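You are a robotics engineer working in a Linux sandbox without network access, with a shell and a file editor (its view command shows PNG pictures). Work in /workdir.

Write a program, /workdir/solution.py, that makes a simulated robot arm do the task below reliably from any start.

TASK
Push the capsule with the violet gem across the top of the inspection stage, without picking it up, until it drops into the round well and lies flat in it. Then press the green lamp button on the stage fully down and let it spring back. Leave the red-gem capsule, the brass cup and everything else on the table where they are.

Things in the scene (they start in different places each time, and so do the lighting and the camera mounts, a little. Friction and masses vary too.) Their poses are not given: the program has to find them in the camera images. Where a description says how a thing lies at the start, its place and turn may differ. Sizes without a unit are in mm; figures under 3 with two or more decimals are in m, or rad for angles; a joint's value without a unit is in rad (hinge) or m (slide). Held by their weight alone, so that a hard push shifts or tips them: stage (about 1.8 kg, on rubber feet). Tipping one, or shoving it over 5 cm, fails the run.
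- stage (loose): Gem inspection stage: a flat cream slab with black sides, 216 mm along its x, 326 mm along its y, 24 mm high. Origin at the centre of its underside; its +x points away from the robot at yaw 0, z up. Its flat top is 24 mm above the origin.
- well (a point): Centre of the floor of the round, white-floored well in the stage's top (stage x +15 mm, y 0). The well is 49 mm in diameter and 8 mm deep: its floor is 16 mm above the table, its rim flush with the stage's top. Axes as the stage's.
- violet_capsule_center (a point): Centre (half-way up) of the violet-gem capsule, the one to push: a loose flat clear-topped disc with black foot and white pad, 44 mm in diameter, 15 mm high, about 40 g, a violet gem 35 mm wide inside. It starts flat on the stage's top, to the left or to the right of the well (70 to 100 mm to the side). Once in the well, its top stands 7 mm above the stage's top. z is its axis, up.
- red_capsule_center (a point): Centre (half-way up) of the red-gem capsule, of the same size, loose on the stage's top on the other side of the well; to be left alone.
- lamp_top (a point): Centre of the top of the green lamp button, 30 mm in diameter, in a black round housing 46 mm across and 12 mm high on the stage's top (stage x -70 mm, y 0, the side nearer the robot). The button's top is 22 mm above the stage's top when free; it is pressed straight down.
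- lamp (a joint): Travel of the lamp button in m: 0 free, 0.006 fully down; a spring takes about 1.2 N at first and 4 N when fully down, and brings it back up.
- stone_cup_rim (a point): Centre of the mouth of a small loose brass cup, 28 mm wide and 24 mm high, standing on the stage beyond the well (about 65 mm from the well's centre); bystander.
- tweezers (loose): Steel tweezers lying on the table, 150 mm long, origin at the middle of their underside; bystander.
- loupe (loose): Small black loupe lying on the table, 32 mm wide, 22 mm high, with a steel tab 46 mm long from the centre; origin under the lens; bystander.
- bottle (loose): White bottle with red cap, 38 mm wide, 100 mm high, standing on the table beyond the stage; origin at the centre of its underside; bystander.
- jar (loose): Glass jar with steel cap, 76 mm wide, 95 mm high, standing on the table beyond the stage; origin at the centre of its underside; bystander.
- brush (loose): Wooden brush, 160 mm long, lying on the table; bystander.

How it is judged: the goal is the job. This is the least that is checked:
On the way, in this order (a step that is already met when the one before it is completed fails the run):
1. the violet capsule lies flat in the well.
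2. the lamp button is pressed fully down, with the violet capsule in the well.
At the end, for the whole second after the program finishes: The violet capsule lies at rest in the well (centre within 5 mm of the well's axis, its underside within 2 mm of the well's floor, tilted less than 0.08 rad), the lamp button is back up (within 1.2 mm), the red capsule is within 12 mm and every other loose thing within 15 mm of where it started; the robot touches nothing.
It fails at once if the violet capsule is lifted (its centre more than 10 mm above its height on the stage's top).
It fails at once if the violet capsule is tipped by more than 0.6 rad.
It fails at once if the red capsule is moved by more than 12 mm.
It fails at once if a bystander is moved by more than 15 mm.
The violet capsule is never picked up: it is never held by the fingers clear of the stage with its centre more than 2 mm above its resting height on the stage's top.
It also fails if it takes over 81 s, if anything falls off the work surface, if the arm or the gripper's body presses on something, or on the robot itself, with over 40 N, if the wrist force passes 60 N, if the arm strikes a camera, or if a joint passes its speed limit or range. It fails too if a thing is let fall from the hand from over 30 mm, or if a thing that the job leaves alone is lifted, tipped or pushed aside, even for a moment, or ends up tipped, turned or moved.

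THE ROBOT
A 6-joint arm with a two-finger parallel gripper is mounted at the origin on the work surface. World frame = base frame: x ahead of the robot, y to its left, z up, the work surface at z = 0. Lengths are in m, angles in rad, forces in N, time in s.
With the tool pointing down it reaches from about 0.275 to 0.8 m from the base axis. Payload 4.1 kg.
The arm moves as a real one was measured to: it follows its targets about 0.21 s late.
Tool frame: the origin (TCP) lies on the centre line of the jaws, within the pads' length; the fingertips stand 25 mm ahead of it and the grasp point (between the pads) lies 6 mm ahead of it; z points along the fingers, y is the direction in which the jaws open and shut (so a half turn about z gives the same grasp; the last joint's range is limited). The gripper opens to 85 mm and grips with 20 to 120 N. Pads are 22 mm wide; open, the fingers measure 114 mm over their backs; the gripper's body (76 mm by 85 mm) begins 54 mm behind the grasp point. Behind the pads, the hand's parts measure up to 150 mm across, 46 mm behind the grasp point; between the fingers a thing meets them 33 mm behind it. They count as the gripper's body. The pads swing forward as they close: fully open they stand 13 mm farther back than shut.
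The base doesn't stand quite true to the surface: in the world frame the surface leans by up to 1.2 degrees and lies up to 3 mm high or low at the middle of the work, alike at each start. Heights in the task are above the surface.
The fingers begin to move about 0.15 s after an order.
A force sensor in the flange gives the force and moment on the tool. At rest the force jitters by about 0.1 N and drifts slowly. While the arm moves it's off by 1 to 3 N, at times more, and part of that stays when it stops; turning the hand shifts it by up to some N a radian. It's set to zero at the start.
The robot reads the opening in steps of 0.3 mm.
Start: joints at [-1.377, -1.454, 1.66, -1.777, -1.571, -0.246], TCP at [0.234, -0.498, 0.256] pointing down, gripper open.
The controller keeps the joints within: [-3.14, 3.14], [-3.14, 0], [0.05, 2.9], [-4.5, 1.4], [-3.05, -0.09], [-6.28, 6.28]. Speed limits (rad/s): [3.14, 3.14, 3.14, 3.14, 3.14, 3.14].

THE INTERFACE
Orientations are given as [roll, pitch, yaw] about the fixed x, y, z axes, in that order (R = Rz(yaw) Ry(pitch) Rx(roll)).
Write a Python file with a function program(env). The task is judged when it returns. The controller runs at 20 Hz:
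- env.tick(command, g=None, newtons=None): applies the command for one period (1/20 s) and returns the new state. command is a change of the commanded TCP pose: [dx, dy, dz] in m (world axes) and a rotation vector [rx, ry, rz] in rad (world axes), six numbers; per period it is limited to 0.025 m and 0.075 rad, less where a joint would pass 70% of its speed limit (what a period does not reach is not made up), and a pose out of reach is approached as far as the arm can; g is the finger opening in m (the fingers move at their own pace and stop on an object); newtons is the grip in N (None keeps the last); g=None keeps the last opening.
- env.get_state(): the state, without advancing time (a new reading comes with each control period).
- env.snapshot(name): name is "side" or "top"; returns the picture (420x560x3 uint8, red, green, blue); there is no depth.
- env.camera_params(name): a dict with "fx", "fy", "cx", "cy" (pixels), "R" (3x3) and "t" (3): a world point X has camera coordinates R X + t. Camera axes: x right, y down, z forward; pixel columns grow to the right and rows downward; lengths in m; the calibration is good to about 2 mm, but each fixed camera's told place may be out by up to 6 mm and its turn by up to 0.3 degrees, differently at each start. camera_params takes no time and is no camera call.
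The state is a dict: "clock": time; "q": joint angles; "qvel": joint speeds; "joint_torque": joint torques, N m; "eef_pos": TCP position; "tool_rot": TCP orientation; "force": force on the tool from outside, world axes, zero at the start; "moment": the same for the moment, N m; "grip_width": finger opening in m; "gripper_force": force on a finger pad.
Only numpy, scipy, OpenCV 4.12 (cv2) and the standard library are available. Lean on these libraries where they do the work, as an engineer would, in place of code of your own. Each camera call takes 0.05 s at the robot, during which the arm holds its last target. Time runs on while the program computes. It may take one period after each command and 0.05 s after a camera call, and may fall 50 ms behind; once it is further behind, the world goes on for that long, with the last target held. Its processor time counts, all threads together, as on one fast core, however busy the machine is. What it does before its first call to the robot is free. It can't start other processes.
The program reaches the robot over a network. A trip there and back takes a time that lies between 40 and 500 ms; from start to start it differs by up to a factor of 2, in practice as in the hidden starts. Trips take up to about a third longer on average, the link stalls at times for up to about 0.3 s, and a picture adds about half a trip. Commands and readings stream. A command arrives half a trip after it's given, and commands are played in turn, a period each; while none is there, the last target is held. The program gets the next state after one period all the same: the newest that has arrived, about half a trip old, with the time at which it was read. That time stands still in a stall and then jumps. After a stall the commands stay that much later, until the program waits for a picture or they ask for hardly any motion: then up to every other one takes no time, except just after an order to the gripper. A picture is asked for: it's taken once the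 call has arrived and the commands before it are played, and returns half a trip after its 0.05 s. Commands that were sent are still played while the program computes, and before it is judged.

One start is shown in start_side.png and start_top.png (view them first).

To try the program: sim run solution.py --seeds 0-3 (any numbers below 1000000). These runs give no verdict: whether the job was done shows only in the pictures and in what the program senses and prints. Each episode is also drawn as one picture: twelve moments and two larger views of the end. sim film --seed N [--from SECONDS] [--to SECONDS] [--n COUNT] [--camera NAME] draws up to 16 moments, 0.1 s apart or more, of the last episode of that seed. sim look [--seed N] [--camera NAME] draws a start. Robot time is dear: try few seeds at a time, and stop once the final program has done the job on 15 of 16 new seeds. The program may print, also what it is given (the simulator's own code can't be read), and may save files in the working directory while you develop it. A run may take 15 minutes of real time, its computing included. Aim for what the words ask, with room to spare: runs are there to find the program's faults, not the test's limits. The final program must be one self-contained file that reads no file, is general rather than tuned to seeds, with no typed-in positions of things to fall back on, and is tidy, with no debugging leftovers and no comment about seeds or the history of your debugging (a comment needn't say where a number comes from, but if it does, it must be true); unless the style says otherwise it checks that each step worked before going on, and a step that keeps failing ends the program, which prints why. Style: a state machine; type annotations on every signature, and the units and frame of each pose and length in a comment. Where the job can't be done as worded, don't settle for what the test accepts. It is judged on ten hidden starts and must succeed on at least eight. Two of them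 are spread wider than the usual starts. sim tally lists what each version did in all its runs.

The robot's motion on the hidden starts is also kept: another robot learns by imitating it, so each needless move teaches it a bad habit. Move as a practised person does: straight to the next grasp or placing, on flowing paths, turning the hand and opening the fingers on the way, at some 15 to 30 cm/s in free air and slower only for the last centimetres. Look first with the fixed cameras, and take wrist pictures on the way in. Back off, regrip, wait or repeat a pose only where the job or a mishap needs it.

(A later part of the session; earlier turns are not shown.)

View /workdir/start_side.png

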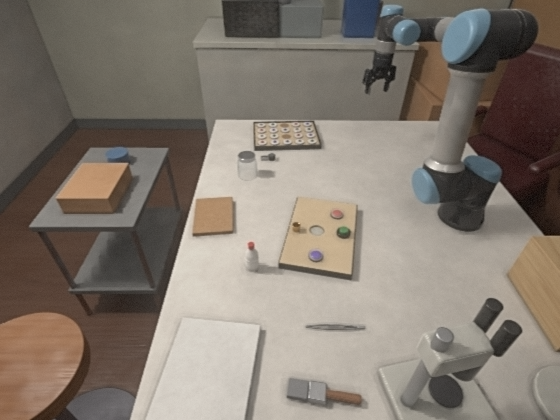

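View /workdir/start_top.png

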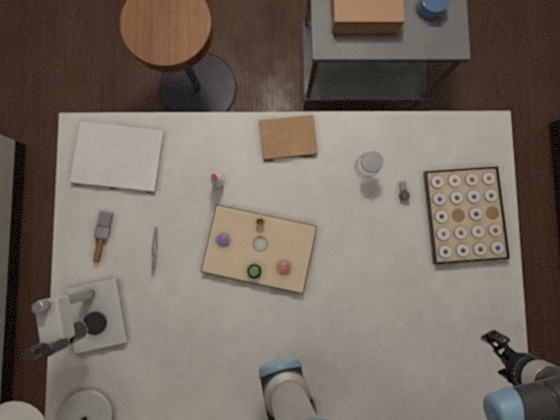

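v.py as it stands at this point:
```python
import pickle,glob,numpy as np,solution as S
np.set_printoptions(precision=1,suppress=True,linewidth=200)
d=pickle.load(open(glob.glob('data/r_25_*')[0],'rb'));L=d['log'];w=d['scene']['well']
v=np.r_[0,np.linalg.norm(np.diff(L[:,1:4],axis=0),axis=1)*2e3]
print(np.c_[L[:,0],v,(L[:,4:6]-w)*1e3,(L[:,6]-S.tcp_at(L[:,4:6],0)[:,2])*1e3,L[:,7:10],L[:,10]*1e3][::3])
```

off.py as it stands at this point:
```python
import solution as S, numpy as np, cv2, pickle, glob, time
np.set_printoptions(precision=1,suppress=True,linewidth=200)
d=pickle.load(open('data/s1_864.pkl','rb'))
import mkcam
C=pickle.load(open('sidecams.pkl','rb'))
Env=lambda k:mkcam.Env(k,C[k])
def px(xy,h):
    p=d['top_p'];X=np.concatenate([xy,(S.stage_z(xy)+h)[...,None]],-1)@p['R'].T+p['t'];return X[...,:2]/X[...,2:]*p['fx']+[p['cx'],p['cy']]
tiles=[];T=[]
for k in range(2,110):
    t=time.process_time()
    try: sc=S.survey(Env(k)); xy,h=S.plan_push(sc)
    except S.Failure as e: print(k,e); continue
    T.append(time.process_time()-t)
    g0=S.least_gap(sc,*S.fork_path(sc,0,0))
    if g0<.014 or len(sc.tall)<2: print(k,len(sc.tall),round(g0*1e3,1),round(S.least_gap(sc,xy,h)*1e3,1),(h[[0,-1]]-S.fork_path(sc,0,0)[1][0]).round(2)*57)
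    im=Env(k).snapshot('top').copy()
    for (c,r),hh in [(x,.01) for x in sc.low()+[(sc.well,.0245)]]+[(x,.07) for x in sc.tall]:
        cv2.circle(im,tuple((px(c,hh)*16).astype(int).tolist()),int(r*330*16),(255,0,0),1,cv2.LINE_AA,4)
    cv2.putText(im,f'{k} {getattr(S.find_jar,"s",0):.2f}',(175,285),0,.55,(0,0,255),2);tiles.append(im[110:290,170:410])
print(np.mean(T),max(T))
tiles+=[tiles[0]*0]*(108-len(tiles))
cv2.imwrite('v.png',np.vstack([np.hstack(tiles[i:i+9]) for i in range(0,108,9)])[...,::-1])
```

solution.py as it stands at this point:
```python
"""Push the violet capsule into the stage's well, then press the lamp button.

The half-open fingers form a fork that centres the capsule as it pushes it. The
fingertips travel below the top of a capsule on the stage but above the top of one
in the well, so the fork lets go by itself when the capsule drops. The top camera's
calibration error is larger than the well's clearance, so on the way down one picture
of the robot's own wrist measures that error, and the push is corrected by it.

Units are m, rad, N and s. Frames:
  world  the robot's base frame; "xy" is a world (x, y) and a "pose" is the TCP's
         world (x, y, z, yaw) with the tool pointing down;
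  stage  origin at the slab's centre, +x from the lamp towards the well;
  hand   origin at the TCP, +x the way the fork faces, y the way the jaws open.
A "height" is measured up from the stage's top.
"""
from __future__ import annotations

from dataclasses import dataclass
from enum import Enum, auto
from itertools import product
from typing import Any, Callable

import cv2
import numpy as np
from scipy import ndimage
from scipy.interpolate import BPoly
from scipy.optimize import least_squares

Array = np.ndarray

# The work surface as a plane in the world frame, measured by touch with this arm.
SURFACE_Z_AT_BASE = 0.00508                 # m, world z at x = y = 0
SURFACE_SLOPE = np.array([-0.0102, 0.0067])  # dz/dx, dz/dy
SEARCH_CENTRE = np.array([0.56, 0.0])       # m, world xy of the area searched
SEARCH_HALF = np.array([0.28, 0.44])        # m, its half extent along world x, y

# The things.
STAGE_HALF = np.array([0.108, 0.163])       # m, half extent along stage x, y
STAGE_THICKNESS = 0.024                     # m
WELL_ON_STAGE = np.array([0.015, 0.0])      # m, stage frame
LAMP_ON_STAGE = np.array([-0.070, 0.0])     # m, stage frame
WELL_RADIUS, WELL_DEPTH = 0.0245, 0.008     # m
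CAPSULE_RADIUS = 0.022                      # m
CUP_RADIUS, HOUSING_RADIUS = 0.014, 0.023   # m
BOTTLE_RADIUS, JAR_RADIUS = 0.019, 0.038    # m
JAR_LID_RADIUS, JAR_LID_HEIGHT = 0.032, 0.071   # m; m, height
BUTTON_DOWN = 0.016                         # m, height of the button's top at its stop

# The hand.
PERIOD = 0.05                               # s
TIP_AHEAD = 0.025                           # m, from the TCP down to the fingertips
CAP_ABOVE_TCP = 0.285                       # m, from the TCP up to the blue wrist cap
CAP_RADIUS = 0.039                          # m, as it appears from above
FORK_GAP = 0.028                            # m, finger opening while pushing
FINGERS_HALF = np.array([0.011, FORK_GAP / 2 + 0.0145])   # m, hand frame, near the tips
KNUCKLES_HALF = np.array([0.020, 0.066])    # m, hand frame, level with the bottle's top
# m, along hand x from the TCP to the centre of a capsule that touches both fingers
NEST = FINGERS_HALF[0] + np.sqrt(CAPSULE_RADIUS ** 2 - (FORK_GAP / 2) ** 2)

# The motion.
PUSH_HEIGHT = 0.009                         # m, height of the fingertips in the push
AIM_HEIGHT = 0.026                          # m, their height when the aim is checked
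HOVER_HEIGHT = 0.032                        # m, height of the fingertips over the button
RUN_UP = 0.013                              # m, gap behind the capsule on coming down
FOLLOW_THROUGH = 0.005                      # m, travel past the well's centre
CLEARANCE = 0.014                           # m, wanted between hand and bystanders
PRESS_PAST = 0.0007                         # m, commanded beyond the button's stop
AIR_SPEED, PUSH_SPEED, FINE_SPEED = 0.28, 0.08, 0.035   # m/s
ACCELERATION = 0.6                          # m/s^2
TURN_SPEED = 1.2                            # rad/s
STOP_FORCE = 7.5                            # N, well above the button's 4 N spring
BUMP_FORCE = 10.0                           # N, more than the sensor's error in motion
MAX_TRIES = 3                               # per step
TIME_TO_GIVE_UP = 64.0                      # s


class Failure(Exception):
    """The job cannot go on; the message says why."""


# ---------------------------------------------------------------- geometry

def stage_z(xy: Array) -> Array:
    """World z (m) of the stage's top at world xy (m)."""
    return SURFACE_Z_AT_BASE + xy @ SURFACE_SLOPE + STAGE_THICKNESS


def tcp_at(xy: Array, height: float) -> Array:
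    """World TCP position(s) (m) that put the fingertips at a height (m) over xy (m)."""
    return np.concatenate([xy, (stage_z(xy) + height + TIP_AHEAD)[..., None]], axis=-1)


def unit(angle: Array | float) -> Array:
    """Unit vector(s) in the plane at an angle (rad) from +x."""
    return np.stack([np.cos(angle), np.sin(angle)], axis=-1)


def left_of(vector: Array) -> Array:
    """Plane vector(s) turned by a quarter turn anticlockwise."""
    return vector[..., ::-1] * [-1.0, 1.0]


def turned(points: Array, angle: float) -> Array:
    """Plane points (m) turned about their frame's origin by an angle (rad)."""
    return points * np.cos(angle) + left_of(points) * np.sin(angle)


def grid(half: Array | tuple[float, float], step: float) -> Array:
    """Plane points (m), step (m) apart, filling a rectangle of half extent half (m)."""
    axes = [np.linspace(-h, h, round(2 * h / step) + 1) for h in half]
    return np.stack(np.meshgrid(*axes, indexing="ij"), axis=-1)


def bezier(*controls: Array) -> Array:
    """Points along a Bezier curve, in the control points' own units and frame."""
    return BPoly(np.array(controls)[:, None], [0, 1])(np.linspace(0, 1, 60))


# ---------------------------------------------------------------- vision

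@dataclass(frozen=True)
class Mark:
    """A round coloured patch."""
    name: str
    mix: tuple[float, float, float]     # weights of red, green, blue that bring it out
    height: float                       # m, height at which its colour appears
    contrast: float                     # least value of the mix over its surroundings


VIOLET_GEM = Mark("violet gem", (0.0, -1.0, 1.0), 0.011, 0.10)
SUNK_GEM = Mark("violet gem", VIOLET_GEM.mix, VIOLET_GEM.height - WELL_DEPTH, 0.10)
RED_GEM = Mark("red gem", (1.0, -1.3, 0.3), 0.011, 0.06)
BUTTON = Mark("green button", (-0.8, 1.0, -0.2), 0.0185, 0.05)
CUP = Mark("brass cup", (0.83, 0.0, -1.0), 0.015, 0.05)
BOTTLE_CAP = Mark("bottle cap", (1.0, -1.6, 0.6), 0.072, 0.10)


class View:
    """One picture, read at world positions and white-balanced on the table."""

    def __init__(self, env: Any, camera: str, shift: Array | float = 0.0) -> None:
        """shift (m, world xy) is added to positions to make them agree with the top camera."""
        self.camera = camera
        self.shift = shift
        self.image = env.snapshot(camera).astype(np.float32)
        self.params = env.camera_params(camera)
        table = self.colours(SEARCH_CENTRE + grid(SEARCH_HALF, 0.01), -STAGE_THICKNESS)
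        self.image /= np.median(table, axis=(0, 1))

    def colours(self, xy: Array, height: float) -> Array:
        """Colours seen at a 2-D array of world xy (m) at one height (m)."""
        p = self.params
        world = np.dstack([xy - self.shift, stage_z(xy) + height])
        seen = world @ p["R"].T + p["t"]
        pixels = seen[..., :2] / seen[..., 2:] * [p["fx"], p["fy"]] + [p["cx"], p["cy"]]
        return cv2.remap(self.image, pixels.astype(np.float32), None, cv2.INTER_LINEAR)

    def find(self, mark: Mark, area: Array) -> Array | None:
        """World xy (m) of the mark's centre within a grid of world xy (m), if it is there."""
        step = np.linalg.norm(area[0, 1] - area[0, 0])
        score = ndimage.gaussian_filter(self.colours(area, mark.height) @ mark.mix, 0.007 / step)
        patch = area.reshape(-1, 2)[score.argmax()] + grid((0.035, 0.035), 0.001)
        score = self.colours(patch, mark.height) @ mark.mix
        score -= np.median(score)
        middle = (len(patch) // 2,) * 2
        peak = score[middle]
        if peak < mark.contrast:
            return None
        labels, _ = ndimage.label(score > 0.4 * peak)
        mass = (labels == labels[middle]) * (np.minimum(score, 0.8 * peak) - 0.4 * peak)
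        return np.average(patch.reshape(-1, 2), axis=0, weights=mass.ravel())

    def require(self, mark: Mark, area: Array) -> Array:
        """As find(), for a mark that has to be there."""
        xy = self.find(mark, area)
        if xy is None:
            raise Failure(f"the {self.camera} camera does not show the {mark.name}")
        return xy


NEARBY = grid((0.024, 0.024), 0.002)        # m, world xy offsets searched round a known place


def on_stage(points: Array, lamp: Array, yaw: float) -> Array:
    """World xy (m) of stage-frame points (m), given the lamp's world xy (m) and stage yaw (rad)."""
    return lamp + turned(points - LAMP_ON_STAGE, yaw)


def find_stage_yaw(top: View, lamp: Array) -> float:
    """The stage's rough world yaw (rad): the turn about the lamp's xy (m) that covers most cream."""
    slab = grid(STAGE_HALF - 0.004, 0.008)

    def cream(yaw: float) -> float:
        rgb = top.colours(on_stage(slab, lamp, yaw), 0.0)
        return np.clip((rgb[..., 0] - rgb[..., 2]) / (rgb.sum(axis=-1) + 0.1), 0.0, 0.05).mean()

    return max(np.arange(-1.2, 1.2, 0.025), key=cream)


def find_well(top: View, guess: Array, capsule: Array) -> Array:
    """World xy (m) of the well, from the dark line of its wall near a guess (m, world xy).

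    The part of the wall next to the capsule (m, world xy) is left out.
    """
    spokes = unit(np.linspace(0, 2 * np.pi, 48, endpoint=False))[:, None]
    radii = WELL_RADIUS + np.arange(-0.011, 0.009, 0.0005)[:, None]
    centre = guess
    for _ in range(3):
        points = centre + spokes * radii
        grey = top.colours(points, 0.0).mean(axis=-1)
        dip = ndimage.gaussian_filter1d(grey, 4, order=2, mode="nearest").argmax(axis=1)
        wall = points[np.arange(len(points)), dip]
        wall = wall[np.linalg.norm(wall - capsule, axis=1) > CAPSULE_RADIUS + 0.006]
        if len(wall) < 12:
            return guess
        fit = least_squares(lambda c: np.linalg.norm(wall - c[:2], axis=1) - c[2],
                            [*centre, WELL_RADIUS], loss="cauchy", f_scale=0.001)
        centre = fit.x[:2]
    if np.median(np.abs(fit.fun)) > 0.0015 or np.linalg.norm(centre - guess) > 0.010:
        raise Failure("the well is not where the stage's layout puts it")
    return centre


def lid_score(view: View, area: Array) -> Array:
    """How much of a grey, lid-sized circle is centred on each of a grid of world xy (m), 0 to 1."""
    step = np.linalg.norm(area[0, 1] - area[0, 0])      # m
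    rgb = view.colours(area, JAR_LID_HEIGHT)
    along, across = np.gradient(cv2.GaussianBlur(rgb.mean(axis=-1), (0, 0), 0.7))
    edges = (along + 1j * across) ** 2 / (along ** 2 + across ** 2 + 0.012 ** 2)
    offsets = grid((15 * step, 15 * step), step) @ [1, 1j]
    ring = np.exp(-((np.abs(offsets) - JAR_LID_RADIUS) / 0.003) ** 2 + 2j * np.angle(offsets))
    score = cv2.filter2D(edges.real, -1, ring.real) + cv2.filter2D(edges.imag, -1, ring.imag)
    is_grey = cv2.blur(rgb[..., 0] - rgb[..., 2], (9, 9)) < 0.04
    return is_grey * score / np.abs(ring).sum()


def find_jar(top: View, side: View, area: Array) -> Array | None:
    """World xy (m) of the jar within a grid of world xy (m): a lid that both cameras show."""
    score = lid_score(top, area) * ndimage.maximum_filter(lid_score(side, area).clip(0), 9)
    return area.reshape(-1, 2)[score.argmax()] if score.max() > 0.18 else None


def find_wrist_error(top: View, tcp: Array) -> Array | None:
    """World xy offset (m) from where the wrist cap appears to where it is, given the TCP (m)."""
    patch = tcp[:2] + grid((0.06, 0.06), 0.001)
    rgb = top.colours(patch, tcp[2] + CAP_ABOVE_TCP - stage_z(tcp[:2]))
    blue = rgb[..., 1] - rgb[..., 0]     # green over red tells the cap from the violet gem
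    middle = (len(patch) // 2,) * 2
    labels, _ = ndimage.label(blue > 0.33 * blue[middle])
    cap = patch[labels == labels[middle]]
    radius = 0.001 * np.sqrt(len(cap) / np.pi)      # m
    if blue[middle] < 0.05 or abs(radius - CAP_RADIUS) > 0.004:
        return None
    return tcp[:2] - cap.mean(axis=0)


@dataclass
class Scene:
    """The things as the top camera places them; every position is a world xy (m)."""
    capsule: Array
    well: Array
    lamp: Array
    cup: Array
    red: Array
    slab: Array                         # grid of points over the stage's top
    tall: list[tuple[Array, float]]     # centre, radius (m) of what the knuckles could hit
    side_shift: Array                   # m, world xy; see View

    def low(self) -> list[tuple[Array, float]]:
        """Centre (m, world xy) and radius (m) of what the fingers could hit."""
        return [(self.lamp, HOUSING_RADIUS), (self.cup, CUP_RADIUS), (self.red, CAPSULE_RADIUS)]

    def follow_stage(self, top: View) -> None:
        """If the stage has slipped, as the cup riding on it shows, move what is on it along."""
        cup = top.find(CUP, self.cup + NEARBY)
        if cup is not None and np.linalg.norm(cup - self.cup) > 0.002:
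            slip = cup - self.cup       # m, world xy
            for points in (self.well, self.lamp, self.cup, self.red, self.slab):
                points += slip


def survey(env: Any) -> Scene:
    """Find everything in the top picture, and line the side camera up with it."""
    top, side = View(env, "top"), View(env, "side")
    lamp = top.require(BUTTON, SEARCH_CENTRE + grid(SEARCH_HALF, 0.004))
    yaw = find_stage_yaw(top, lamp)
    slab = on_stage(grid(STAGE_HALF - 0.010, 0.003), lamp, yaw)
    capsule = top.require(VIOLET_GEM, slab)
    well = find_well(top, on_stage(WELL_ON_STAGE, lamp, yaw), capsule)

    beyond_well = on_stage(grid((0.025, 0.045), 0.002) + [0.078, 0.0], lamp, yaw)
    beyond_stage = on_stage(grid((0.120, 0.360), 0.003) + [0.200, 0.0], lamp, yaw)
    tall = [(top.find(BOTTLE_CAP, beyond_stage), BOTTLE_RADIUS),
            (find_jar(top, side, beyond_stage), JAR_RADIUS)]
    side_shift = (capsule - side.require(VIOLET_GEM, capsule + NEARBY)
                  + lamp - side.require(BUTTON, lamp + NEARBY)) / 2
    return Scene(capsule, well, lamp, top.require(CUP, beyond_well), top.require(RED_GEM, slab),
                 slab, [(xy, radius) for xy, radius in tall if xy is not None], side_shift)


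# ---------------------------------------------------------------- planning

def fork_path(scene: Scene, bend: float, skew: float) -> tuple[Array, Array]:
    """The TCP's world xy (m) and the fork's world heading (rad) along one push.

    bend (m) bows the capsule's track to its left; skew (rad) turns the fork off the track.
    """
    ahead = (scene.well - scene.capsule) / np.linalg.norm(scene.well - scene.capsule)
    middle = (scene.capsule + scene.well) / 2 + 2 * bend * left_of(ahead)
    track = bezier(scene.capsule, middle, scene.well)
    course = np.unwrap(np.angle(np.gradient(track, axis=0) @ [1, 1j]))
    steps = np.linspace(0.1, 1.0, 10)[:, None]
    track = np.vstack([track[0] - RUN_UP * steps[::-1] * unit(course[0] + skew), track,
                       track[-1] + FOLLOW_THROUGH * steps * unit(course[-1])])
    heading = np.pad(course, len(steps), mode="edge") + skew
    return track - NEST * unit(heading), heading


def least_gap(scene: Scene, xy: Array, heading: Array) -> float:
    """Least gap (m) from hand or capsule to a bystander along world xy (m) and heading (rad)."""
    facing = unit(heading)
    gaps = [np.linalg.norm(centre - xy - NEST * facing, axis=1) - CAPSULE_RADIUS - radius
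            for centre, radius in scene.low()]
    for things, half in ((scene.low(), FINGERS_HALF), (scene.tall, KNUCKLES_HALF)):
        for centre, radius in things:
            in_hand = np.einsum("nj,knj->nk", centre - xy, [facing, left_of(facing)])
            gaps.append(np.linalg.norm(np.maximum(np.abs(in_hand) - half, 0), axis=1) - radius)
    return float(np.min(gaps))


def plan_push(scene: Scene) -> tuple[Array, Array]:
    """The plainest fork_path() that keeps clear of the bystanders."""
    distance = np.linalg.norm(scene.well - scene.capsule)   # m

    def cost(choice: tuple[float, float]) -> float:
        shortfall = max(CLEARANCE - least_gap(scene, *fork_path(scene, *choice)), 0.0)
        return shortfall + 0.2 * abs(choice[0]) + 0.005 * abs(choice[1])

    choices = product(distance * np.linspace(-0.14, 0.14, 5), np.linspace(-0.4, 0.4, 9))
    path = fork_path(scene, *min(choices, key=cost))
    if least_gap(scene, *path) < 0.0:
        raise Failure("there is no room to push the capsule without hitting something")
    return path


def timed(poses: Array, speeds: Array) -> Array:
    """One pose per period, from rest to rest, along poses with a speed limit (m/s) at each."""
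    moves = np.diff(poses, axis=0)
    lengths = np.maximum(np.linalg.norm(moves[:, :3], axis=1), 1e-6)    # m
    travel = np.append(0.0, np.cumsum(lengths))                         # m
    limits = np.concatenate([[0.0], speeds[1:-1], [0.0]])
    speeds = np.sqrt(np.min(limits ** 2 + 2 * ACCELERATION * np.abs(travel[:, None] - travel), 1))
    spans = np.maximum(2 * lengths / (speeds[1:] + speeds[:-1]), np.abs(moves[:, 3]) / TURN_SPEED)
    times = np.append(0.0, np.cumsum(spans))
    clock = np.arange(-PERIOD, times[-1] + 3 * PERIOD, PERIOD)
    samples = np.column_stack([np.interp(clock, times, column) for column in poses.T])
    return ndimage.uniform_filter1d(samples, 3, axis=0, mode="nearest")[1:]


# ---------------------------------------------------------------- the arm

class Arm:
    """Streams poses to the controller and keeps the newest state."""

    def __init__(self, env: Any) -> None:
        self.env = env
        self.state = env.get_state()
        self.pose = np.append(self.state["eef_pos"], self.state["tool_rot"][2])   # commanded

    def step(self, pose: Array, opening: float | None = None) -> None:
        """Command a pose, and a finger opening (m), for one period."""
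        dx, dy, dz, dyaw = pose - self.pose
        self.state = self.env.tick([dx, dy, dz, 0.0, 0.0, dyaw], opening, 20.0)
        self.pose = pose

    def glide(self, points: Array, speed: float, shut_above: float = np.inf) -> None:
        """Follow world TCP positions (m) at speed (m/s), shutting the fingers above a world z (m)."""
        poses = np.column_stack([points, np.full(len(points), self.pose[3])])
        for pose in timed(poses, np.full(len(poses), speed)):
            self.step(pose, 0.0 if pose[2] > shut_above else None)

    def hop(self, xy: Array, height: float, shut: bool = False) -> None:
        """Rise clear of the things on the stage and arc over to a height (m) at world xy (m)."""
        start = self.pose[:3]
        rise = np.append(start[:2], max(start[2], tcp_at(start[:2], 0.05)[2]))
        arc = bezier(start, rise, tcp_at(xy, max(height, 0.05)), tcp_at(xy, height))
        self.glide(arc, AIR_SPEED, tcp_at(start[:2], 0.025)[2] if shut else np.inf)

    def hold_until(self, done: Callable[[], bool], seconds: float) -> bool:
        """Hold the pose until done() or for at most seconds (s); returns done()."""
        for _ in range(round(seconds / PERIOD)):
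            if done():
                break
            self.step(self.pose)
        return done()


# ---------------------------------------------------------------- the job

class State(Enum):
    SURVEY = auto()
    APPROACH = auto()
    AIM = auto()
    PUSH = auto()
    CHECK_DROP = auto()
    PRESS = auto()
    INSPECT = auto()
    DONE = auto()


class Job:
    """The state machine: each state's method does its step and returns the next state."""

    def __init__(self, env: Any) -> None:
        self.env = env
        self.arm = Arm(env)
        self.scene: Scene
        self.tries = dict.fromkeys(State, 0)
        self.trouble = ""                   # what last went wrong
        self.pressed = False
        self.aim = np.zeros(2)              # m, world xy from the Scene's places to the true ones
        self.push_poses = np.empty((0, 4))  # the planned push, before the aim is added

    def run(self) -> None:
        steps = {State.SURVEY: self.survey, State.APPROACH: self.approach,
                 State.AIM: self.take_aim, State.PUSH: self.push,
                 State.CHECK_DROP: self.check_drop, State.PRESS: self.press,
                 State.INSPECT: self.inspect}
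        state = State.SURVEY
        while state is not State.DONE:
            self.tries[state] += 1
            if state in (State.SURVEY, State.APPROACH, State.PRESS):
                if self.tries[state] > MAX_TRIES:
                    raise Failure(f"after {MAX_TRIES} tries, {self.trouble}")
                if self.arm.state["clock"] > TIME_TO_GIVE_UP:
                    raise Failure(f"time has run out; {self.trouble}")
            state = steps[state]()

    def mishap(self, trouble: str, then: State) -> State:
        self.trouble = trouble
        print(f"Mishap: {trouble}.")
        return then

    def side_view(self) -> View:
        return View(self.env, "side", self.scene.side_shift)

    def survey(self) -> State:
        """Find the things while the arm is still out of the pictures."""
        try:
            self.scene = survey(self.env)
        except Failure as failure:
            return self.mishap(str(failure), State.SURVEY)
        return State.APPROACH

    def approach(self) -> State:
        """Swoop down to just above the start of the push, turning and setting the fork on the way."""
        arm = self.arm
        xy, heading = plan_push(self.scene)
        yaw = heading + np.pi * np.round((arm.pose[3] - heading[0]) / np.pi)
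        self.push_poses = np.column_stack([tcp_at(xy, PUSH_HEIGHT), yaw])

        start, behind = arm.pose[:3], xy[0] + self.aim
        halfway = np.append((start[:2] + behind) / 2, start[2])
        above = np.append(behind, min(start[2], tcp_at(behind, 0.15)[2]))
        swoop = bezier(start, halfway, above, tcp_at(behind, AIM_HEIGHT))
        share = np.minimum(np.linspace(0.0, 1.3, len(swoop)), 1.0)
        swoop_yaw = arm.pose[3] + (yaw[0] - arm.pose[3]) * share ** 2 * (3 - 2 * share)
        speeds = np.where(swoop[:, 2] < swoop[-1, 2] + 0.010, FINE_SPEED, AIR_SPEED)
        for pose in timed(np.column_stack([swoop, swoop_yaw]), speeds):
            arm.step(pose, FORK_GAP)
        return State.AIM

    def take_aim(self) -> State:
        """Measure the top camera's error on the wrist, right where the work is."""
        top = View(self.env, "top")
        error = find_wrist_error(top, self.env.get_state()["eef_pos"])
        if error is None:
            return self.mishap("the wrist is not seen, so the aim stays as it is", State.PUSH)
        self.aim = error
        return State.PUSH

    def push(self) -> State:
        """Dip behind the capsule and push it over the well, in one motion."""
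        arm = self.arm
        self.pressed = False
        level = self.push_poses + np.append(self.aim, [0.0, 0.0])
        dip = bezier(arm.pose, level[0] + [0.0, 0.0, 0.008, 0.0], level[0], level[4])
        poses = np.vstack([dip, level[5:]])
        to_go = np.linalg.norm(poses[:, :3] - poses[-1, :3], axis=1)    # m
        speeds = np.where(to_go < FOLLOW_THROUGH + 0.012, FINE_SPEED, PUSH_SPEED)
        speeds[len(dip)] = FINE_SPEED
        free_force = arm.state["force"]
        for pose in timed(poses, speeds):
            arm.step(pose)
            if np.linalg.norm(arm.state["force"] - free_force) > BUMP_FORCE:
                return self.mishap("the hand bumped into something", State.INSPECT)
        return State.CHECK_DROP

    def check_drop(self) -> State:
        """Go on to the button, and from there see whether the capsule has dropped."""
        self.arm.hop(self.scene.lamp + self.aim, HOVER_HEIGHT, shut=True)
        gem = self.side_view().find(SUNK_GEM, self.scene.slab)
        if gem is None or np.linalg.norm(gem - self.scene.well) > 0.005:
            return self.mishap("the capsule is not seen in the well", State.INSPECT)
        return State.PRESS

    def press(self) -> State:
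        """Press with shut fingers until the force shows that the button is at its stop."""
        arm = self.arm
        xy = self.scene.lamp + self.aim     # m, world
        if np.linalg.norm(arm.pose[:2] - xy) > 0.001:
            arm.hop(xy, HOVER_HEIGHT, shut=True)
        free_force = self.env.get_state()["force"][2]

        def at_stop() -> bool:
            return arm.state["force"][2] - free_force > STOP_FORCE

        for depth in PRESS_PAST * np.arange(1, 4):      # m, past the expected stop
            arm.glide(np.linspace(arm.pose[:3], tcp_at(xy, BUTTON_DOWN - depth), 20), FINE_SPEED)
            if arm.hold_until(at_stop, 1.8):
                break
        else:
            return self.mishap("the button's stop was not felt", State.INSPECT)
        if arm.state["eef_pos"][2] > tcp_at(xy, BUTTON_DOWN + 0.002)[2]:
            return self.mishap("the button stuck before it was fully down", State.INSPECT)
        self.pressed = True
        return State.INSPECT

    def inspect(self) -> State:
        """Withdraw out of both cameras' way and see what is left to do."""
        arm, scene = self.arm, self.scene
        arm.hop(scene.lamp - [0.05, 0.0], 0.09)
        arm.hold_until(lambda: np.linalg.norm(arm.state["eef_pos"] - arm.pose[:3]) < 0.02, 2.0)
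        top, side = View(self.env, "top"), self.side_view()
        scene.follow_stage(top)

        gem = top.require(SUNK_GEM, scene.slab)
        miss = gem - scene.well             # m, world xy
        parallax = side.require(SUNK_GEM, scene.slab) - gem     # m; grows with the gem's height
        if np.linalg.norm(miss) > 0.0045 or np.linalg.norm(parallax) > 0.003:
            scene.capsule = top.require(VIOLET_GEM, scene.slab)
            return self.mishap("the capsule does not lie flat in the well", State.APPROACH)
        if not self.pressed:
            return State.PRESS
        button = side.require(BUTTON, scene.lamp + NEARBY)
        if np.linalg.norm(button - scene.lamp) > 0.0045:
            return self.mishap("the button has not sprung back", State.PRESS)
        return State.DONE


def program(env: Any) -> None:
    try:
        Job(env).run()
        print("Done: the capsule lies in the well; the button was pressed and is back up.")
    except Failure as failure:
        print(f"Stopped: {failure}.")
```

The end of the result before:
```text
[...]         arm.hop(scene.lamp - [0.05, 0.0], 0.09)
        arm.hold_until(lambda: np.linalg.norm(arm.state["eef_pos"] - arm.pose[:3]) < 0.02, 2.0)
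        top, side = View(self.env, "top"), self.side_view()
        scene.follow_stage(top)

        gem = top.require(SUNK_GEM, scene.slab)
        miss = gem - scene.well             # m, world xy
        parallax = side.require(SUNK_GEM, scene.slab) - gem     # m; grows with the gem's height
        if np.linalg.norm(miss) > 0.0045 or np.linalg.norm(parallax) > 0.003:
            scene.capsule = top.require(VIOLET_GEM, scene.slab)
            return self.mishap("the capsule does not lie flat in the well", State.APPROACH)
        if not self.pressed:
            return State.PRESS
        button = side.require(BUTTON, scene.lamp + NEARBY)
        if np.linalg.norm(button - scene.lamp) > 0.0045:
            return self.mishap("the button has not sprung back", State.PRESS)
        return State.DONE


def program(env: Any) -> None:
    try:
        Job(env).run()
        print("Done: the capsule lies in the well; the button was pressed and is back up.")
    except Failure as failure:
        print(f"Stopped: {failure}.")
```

```bash
cd /workdir; python3 - <<'E'
s=open('solution.py').read()
def rep(a,b):
    global s
    assert s.count(a)==1,(s.count(a),a); s=s.replace(a,b)
rep("""    side_shift = (capsule - side.require(VIOLET_GEM, capsule + NEARBY)
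                  + lamp - side.require(BUTTON, lamp + NEARBY)) / 2
""","""    side_shift = lamp - side.require(BUTTON, lamp + NEARBY)     # m, world xy
""")
rep("PRESS_PAST = 0.0007","PRESS_PAST = 0.0009")
rep("CAP_RADIUS) > 0.004","CAP_RADIUS) > 0.005")
rep("MAX_TRIES = 3                               # per step\n","""MAX_TRIES = 3                               # per step
""")
rep("TIME_TO_GIVE_UP = 64.0                      # s\n","""TIME_TO_GIVE_UP = 64.0                      # s

# The checks.
IN_WELL = 0.005                             # m, most from the gem to the well's axis, in world xy
LYING_FLAT = 0.003                          # m, most that the cameras may differ on a sunk gem
SPRUNG_BACK = 0.003                         # m, most that the free button may seem to have moved
""")
rep("(State.SURVEY, State.APPROACH, State.PRESS)","(State.SURVEY, State.APPROACH, State.AIM, State.PRESS)")
rep('"the wrist is not seen, so the aim stays as it is", State.PUSH','"the top camera does not show the wrist", State.AIM')
rep("        self.aim = error\n","        self.aim = error\n        self.tries[State.AIM] = 0\n")
rep("find(SUNK_GEM, self.scene.slab)","find(SUNK_GEM, self.scene.well + NEARBY)")
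rep("self.scene.well) > 0.005","self.scene.well) > IN_WELL")
a=s.index("        gem = top.require(SUNK_GEM");b=s.index("            scene.capsule = top")
s=s[:a]+'''        # The two cameras agree on the gem's world xy (m) only if it has sunk the well's full depth.
        gem, side_gem = (view.find(SUNK_GEM, scene.well + NEARBY) for view in (top, side))
        if (gem is None or side_gem is None or np.linalg.norm(gem - scene.well) > IN_WELL
                or np.linalg.norm(side_gem - gem) > LYING_FLAT):
'''+s[b:]
rep("scene.lamp) > 0.0045","scene.lamp) > SPRUNG_BACK")
rep("JAR_LID_RADIUS, JAR_LID_HEIGHT = 0.032, 0.071   # m; m, height\n","JAR_LID_RADIUS = 0.032                      # m\nJAR_LID_HEIGHT = 0.071                      # m, height\n")
rep("""

NEARBY = grid((0.024, 0.024), 0.002)        # m, world xy offsets searched round a known place

""","""
""")
rep("0.072, 0.10)\n","0.072, 0.10)\nNEARBY = grid((0.024, 0.024), 0.002)        # m, world xy offsets searched round a known place\n")
open('solution.py','w').write(s)
E
cat > v.py <<'E'
import pickle,glob,numpy as np,solution as S
np.set_printoptions(precision=1,suppress=True,linewidth=200)
class E:
    def __init__(s,P): s.P={n:(i,p) for n,i,p,k in P}
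    def snapshot(s,n): return s.P[n][0]
    def camera_params(s,n): return s.P[n][1]
for f in sorted(glob.glob('data/r_*')):
    d=pickle.load(open(f,'rb'));sc=S.survey(E(d['pics'][:2]));e=E(d['pics'][-2:]);t,s=S.View(e,'top'),S.View(e,'side',sc.side_shift)
    w0=sc.well.copy();sc.follow_stage(t);g,h=[v.find(S.SUNK_GEM,sc.well+S.NEARBY) for v in(t,s)]
    m=S.ndimage.gaussian_filter(t.colours(sc.slab,.011)@S.VIOLET_GEM.mix,2.3);near=np.linalg.norm(sc.slab-sc.well,axis=-1)<.04
    print(f[5:22],'slip',(sc.well-w0)*1e3,'miss',(g-sc.well)*1e3,'par',(h-g)*1e3,'btn',(s.find(S.BUTTON,sc.lamp+S.NEARBY)-sc.lamp)*1e3,'gem/other %.2f %.2f'%(m[near].max(),m[~near].max()),len(sc.tall))
E
python3 v.py; python3 off.py | grep -v ' 1 '
```

```text
r_101_0_0_5709.pk slip [0. 0.] miss [ 0.1 -0.6] par [ 0.2 -0.5] btn [0.2 0.3] gem/other 0.40 0.02 2
r_2-5_0_0_4986.pk slip [0. 0.] miss [-0.1 -0.6] par [ 0.  -0.5] btn [0.1 0.1] gem/other 0.35 0.00 1
r_2-5_0_0_5259.pk slip [0. 0.] miss [-1.3 -1.6] par [0.2 2.2] btn [0.2 0.8] gem/other 0.23 -0.01 2
r_2-5_0_0_5626.pk slip [0. 0.] miss [0.7 0.6] par [-0.3 -1.4] btn [0.1 0.2] gem/other 0.36 0.01 2
r_2-5_0_0_6287.pk slip [7.5 5.3] miss [-0.7 -0.2] par [-1. -2.] btn [-0.6 -0.4] gem/other 0.33 0.12 2
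r_25_0_0_5517.pkl slip [0. 0.] miss [1.  0.9] par [ 0.  -0.4] btn [ 0.1 -0.1] gem/other 0.31 -0.01 2
r_2_0_0_6269.pkl slip [0. 0.] miss [0.3 1.2] par [-1.  -2.3] btn [-0. -0.] gem/other 0.32 0.12 2
r_6-9_-24_0_5240. slip [0. 0.] miss [ 0.1 -0.1] par [-0.2 -1.5] btn [0.  0.3] gem/other 0.16 -0.01 2
r_6-9_-24_0_5411. slip [0. 0.] miss [-0.7 -1.4] par [0.3 0.8] btn [-0.  -0.3] gem/other 0.34 0.01 1
r_6-9_-24_0_5538. slip [0. 0.] miss [ 0.1 -0.4] par [-1.   0.3] btn [0.  0.1] gem/other 0.40 0.02 2
r_6-9_-24_0_5670. slip [0. 0.] miss [0.8 0.9] par [ 0.  -0.3] btn [0.1 0.2] gem/other 0.32 0.00 1
r_71_0_0_5560.pkl slip [0. 0.] miss [-0.2  0.9] par [-0.4 -0. ] btn [0.  0.1] gem/other 0.24 -0.02 2
r_74_0_0_6198.pkl slip [0. 0.] miss [-0.7  0.7] par [-0.5 -1.1] btn [0.1 0.3] gem/other 0.39 0.13 2
25 2 5.4 15.2 [  9.7 -21.1]
56 2 9.6 13.6 [11.4 11.4]
61 2 12.4 14.3 [-5.7 -5.7]
71 2 8.5 14.8 [-17.1 -17.1]
74 2 -3.0 15.6 [-21.1   9.7]
86 2 13.1 14.9 [5.7 5.7]
101 2 0.2 15.2 [ 15.4 -15.4]
109 2 13.1 14.9 [5.7 5.7]
0.07552984159259259 0.11117678399999997
```

```bash
cd /workdir; python3 - <<'E'
s=open('solution.py').read()
def rep(a,b):
    global s
    assert s.count(a)==1,(s.count(a),a); s=s.replace(a,b)
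rep("LYING_FLAT = 0.003 ","LYING_FLAT = 0.0035")
rep("scene.capsule = top.require(VIOLET_GEM, scene.slab)","scene.capsule = top.require(VIOLET_GEM, scene.slab if gem is None else gem + NEARBY)")
open('solution.py','w').write(s)
E
sim run solution.py --seeds 1000-1007
```

```text
seed 1000: ran (13.78 s, 0.05 s of it while the program computed)
  peaks (forces smoothed over 0.04 s; joint_speed as a share of its limit): {'wrist_N': 14.12, 'joint_speed': 0.44}
  printed:
    Done: the capsule lies in the well; the button was pressed and is back up.
seed 1001: ran (12.16 s, 0.06 s of it while the program computed)
  peaks (forces smoothed over 0.04 s; joint_speed as a share of its limit): {'wrist_N': 15.33, 'joint_speed': 0.33}
  printed:
    Done: the capsule lies in the well; the button was pressed and is back up.
seed 1002: ran (13.72 s)
  peaks (forces smoothed over 0.04 s; joint_speed as a share of its limit): {'wrist_N': 17.23, 'joint_speed': 0.4}
  printed:
    Done: the capsule lies in the well; the button was pressed and is back up.
seed 1003: ran (13.74 s, 0.06 s of it while the program computed)
  peaks (forces smoothed over 0.04 s; joint_speed as a share of its limit): {'wrist_N': 14.29, 'joint_speed': 0.44}
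  printed:
    Done: the capsule lies in the well; the button was pressed and is back up.
seed 1004: ran (12.41 s)
  peaks (forces smoothed over 0.04 s; joint_speed as a share of its limit): {'wrist_N': 16.51, 'joint_speed': 0.22}
  printed:
    Done: the capsule lies in the well; the button was pressed and is back up.
seed 1005: ran (13.19 s)
  peaks (forces smoothed over 0.04 s; joint_speed as a share of its limit): {'wrist_N': 13.85, 'joint_speed': 0.23}
  printed:
    Done: the capsule lies in the well; the button was pressed and is back up.
seed 1006: ran (13.69 s)
  peaks (forces smoothed over 0.04 s; joint_speed as a share of its limit): {'wrist_N': 13.3, 'joint_speed': 0.27}
  printed:
    Done: the capsule lies in the well; the button was pressed and is back up.
seed 1007: ran (13.02 s, 0.06 s of it while the program computed)
  peaks (forces smoothed over 0.04 s; joint_speed as a share of its limit): {'wrist_N': 15.57, 'joint_speed': 0.45}
  printed:
    Done: the capsule lies in the well; the button was pressed and is back up.
seed 1000 drawn, picture: /workdir/pics/film_26_1000.png
seed 1001 drawn, picture: /workdir/pics/film_26_1001.png
seed 1002 drawn, picture: /workdir/pics/film_26_1002.png
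seed 1003 drawn, picture: /workdir/pics/film_26_1003.png
seed 1004 drawn, picture: /workdir/pics/film_26_1004.png
seed 1005 drawn, picture: /workdir/pics/film_26_1005.png
seed 1006 drawn, picture: /workdir/pics/film_26_1006.png
seed 1007 drawn, picture: /workdir/pics/film_26_1007.png
8 run
```

```bash
cd /workdir; sim run solution.py --seeds 1008-1015 | grep -v drawn; sim tally | tail -3
```

View /workdir/pics/film_26_1002.png

```text
seed 1008: ran (14.32 s)
  peaks (forces smoothed over 0.04 s; joint_speed as a share of its limit): {'wrist_N': 12.76, 'joint_speed': 0.28}
  printed:
    Done: the capsule lies in the well; the button was pressed and is back up.
seed 1009: ran (12.53 s, 0.05 s of it while the program computed)
  peaks (forces smoothed over 0.04 s; joint_speed as a share of its limit): {'wrist_N': 15.8, 'joint_speed': 0.24}
  printed:
    Done: the capsule lies in the well; the button was pressed and is back up.
seed 1010: ran (13.92 s)
  peaks (forces smoothed over 0.04 s; joint_speed as a share of its limit): {'wrist_N': 16.0, 'joint_speed': 0.23}
  printed:
    Done: the capsule lies in the well; the button was pressed and is back up.
seed 1011: ran (12.01 s)
  peaks (forces smoothed over 0.04 s; joint_speed as a share of its limit): {'wrist_N': 15.38, 'joint_speed': 0.41}
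  printed:
    Done: the capsule lies in the well; the button was pressed and is back up.
seed 1012: ran (15.14 s)
  peaks (forces smoothed over 0.04 s; joint_speed as a share of its limit): {'wrist_N': 14.51, 'joint_speed': 0.25}
  printed:
    Done: the capsule lies in the well; the button was pressed and is back up.
seed 1013: ran (11.9 s)
  peaks (forces smoothed over 0.04 s; joint_speed as a share of its limit): {'wrist_N': 17.01, 'joint_speed': 0.29}
  printed:
    Done: the capsule lies in the well; the button was pressed and is back up.
seed 1014: ran (13.89 s)
  peaks (forces smoothed over 0.04 s; joint_speed as a share of its limit): {'wrist_N': 15.92, 'joint_speed': 0.23}
  printed:
    Done: the capsule lies in the well; the button was pressed and is back up.
seed 1015: ran (12.42 s)
  peaks (forces smoothed over 0.04 s; joint_speed as a share of its limit): {'wrist_N': 14.03, 'joint_speed': 0.26}
  printed:
    Done: the capsule lies in the well; the button was pressed and is back up.
8 run
version 9, dev.py: 1 runs, on seeds 71; peak wrist force 12 N, highest fall 1 mm, largest shift of a thing to be left alone 0 mm
version 10, dev.py: 1 runs, on seeds 101; peak wrist force 11 N, highest fall 1 mm, largest shift of a thing to be left alone 0 mm
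version 11, solution.py as it stands: 16 runs, on seeds 1000-1015; peak wrist force 17 N, highest fall 1 mm, largest shift of a thing to be left alone 0 mm
```

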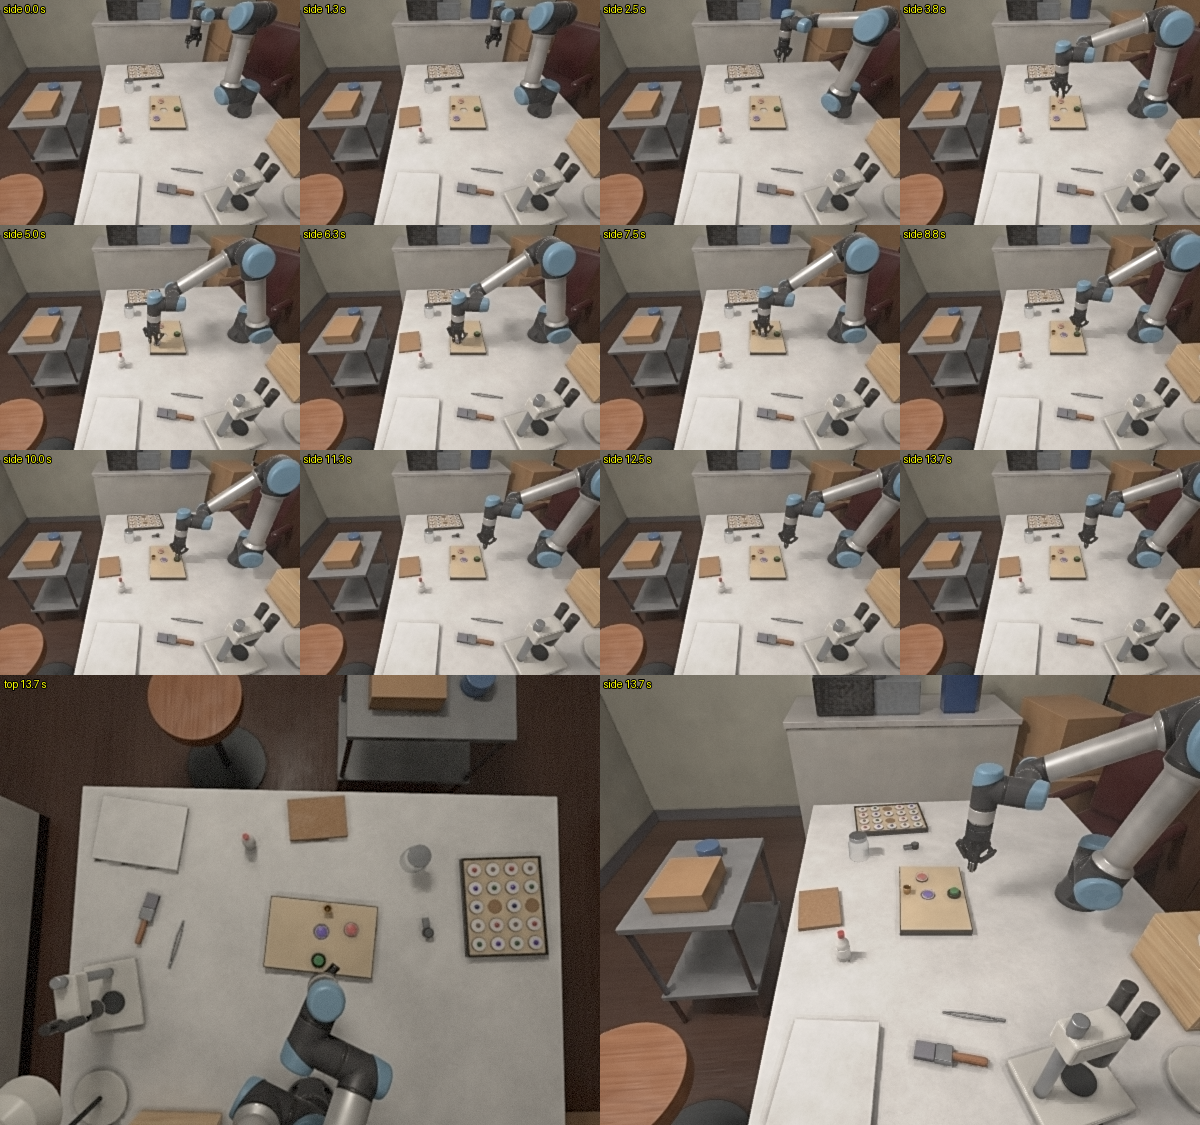

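```bash
cd /workdir; python3 -c "
import cv2,numpy as np,glob
t=[cv2.resize(cv2.imread(f)[840:990,830:1060],None,fx=2,fy=2,interpolation=cv2.INTER_CUBIC) for s in range(1000,1016) for f in glob.glob(f'pics/film_*_{s}.png')]
cv2.imwrite('v.png',np.vstack([np.hstack(t[i:i+4]) for i in range(0,16,4)]))"; grep -nE "seed|debug|open\(" solution.py; sim tally | head -5
```

View /workdir/v.png

```text
version 1, grab.py: 2 runs, on seeds 0-1; peak wrist force 0 N, highest fall 0 mm, largest shift of a thing to be left alone 0 mm
version 2, probe.py: 1 runs, on seeds 1; peak wrist force 36 N, highest fall 0 mm, largest shift of a thing to be left alone 0 mm
version 3, probe.py: 2 runs, on seeds 0,9; peak wrist force 17 N, highest fall 1 mm, largest shift of a thing to be left alone 0 mm
version 4, dev.py: 4 runs, on seeds 2-5; peak wrist force 13 N, highest fall 4 mm, largest shift of a thing to be left alone 9 mm
version 5, dev.py: 4 runs, on seeds 6-9; peak wrist force 12 N, highest fall 1 mm, largest shift of a thing to be left alone 0 mm
```

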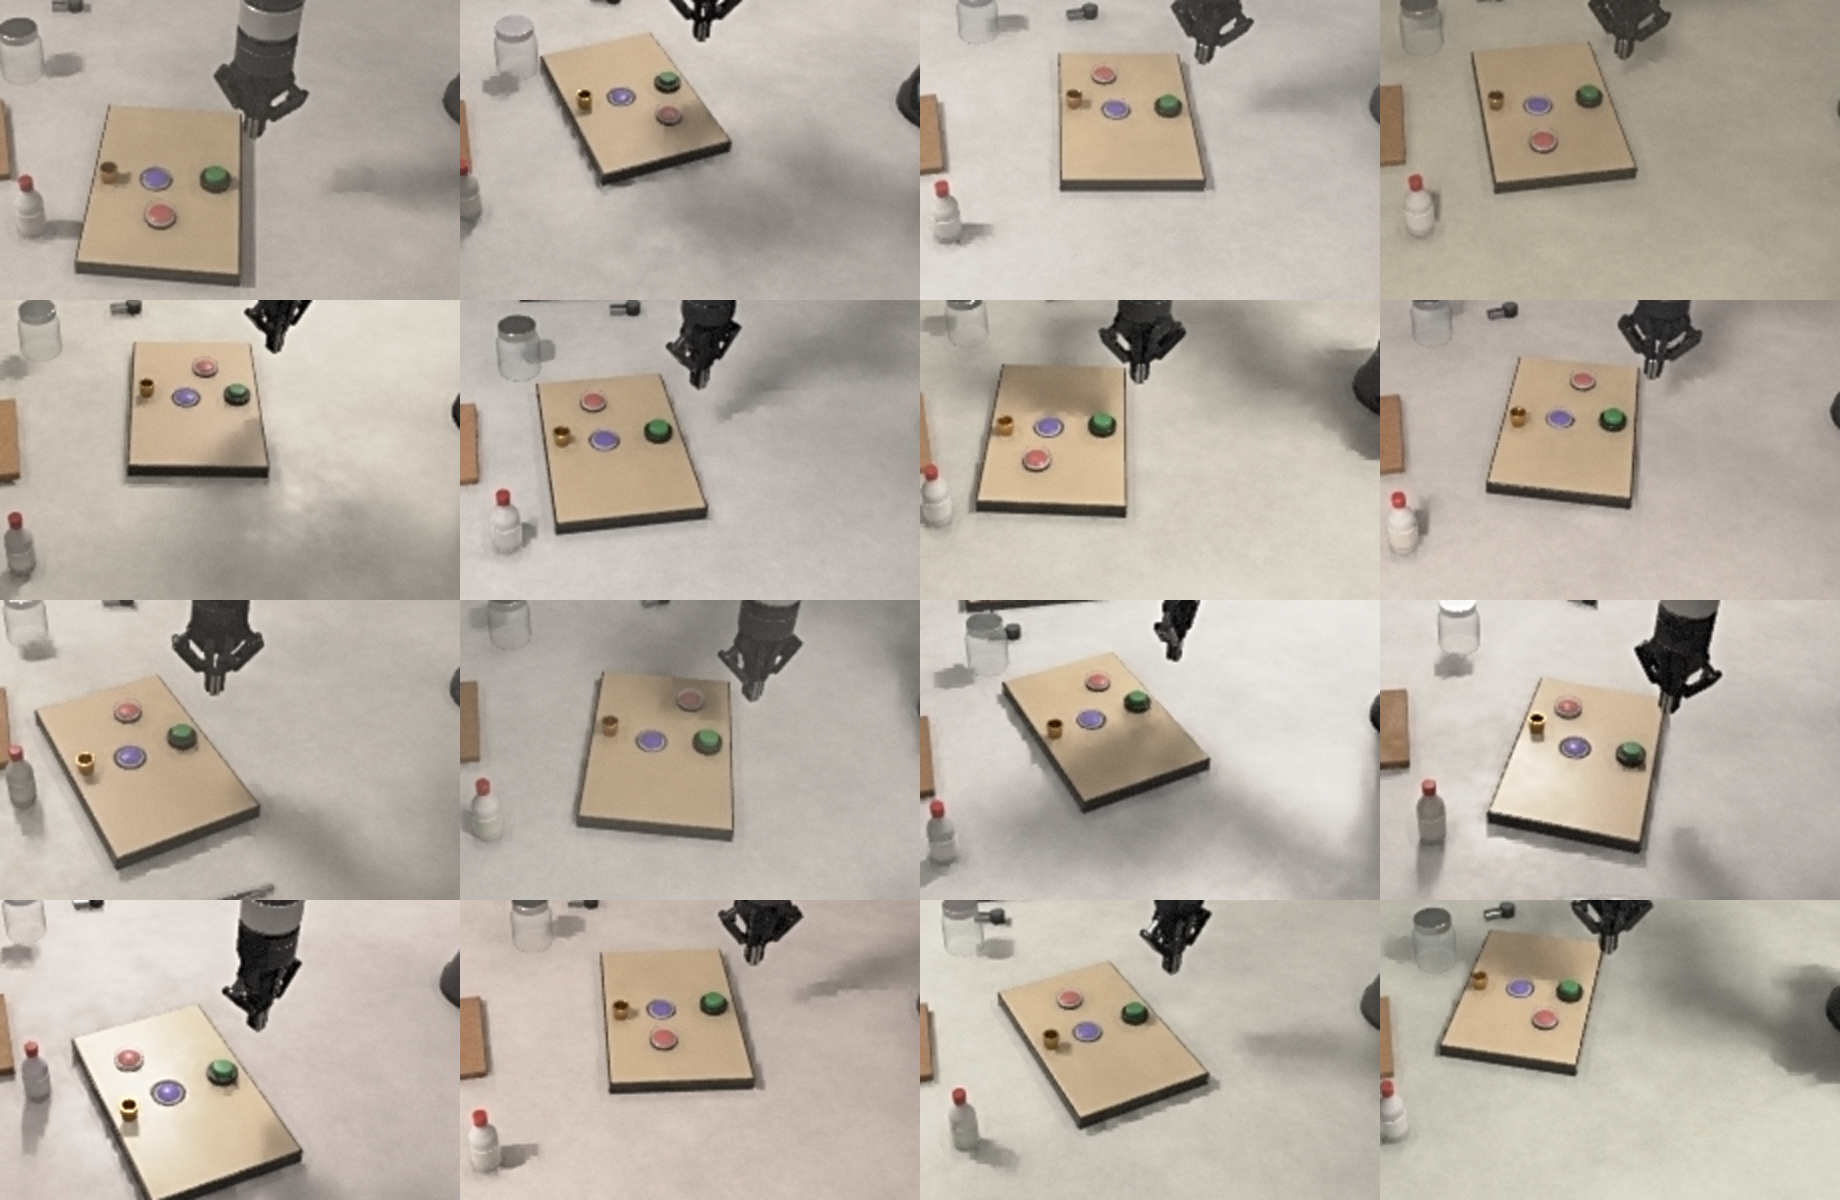

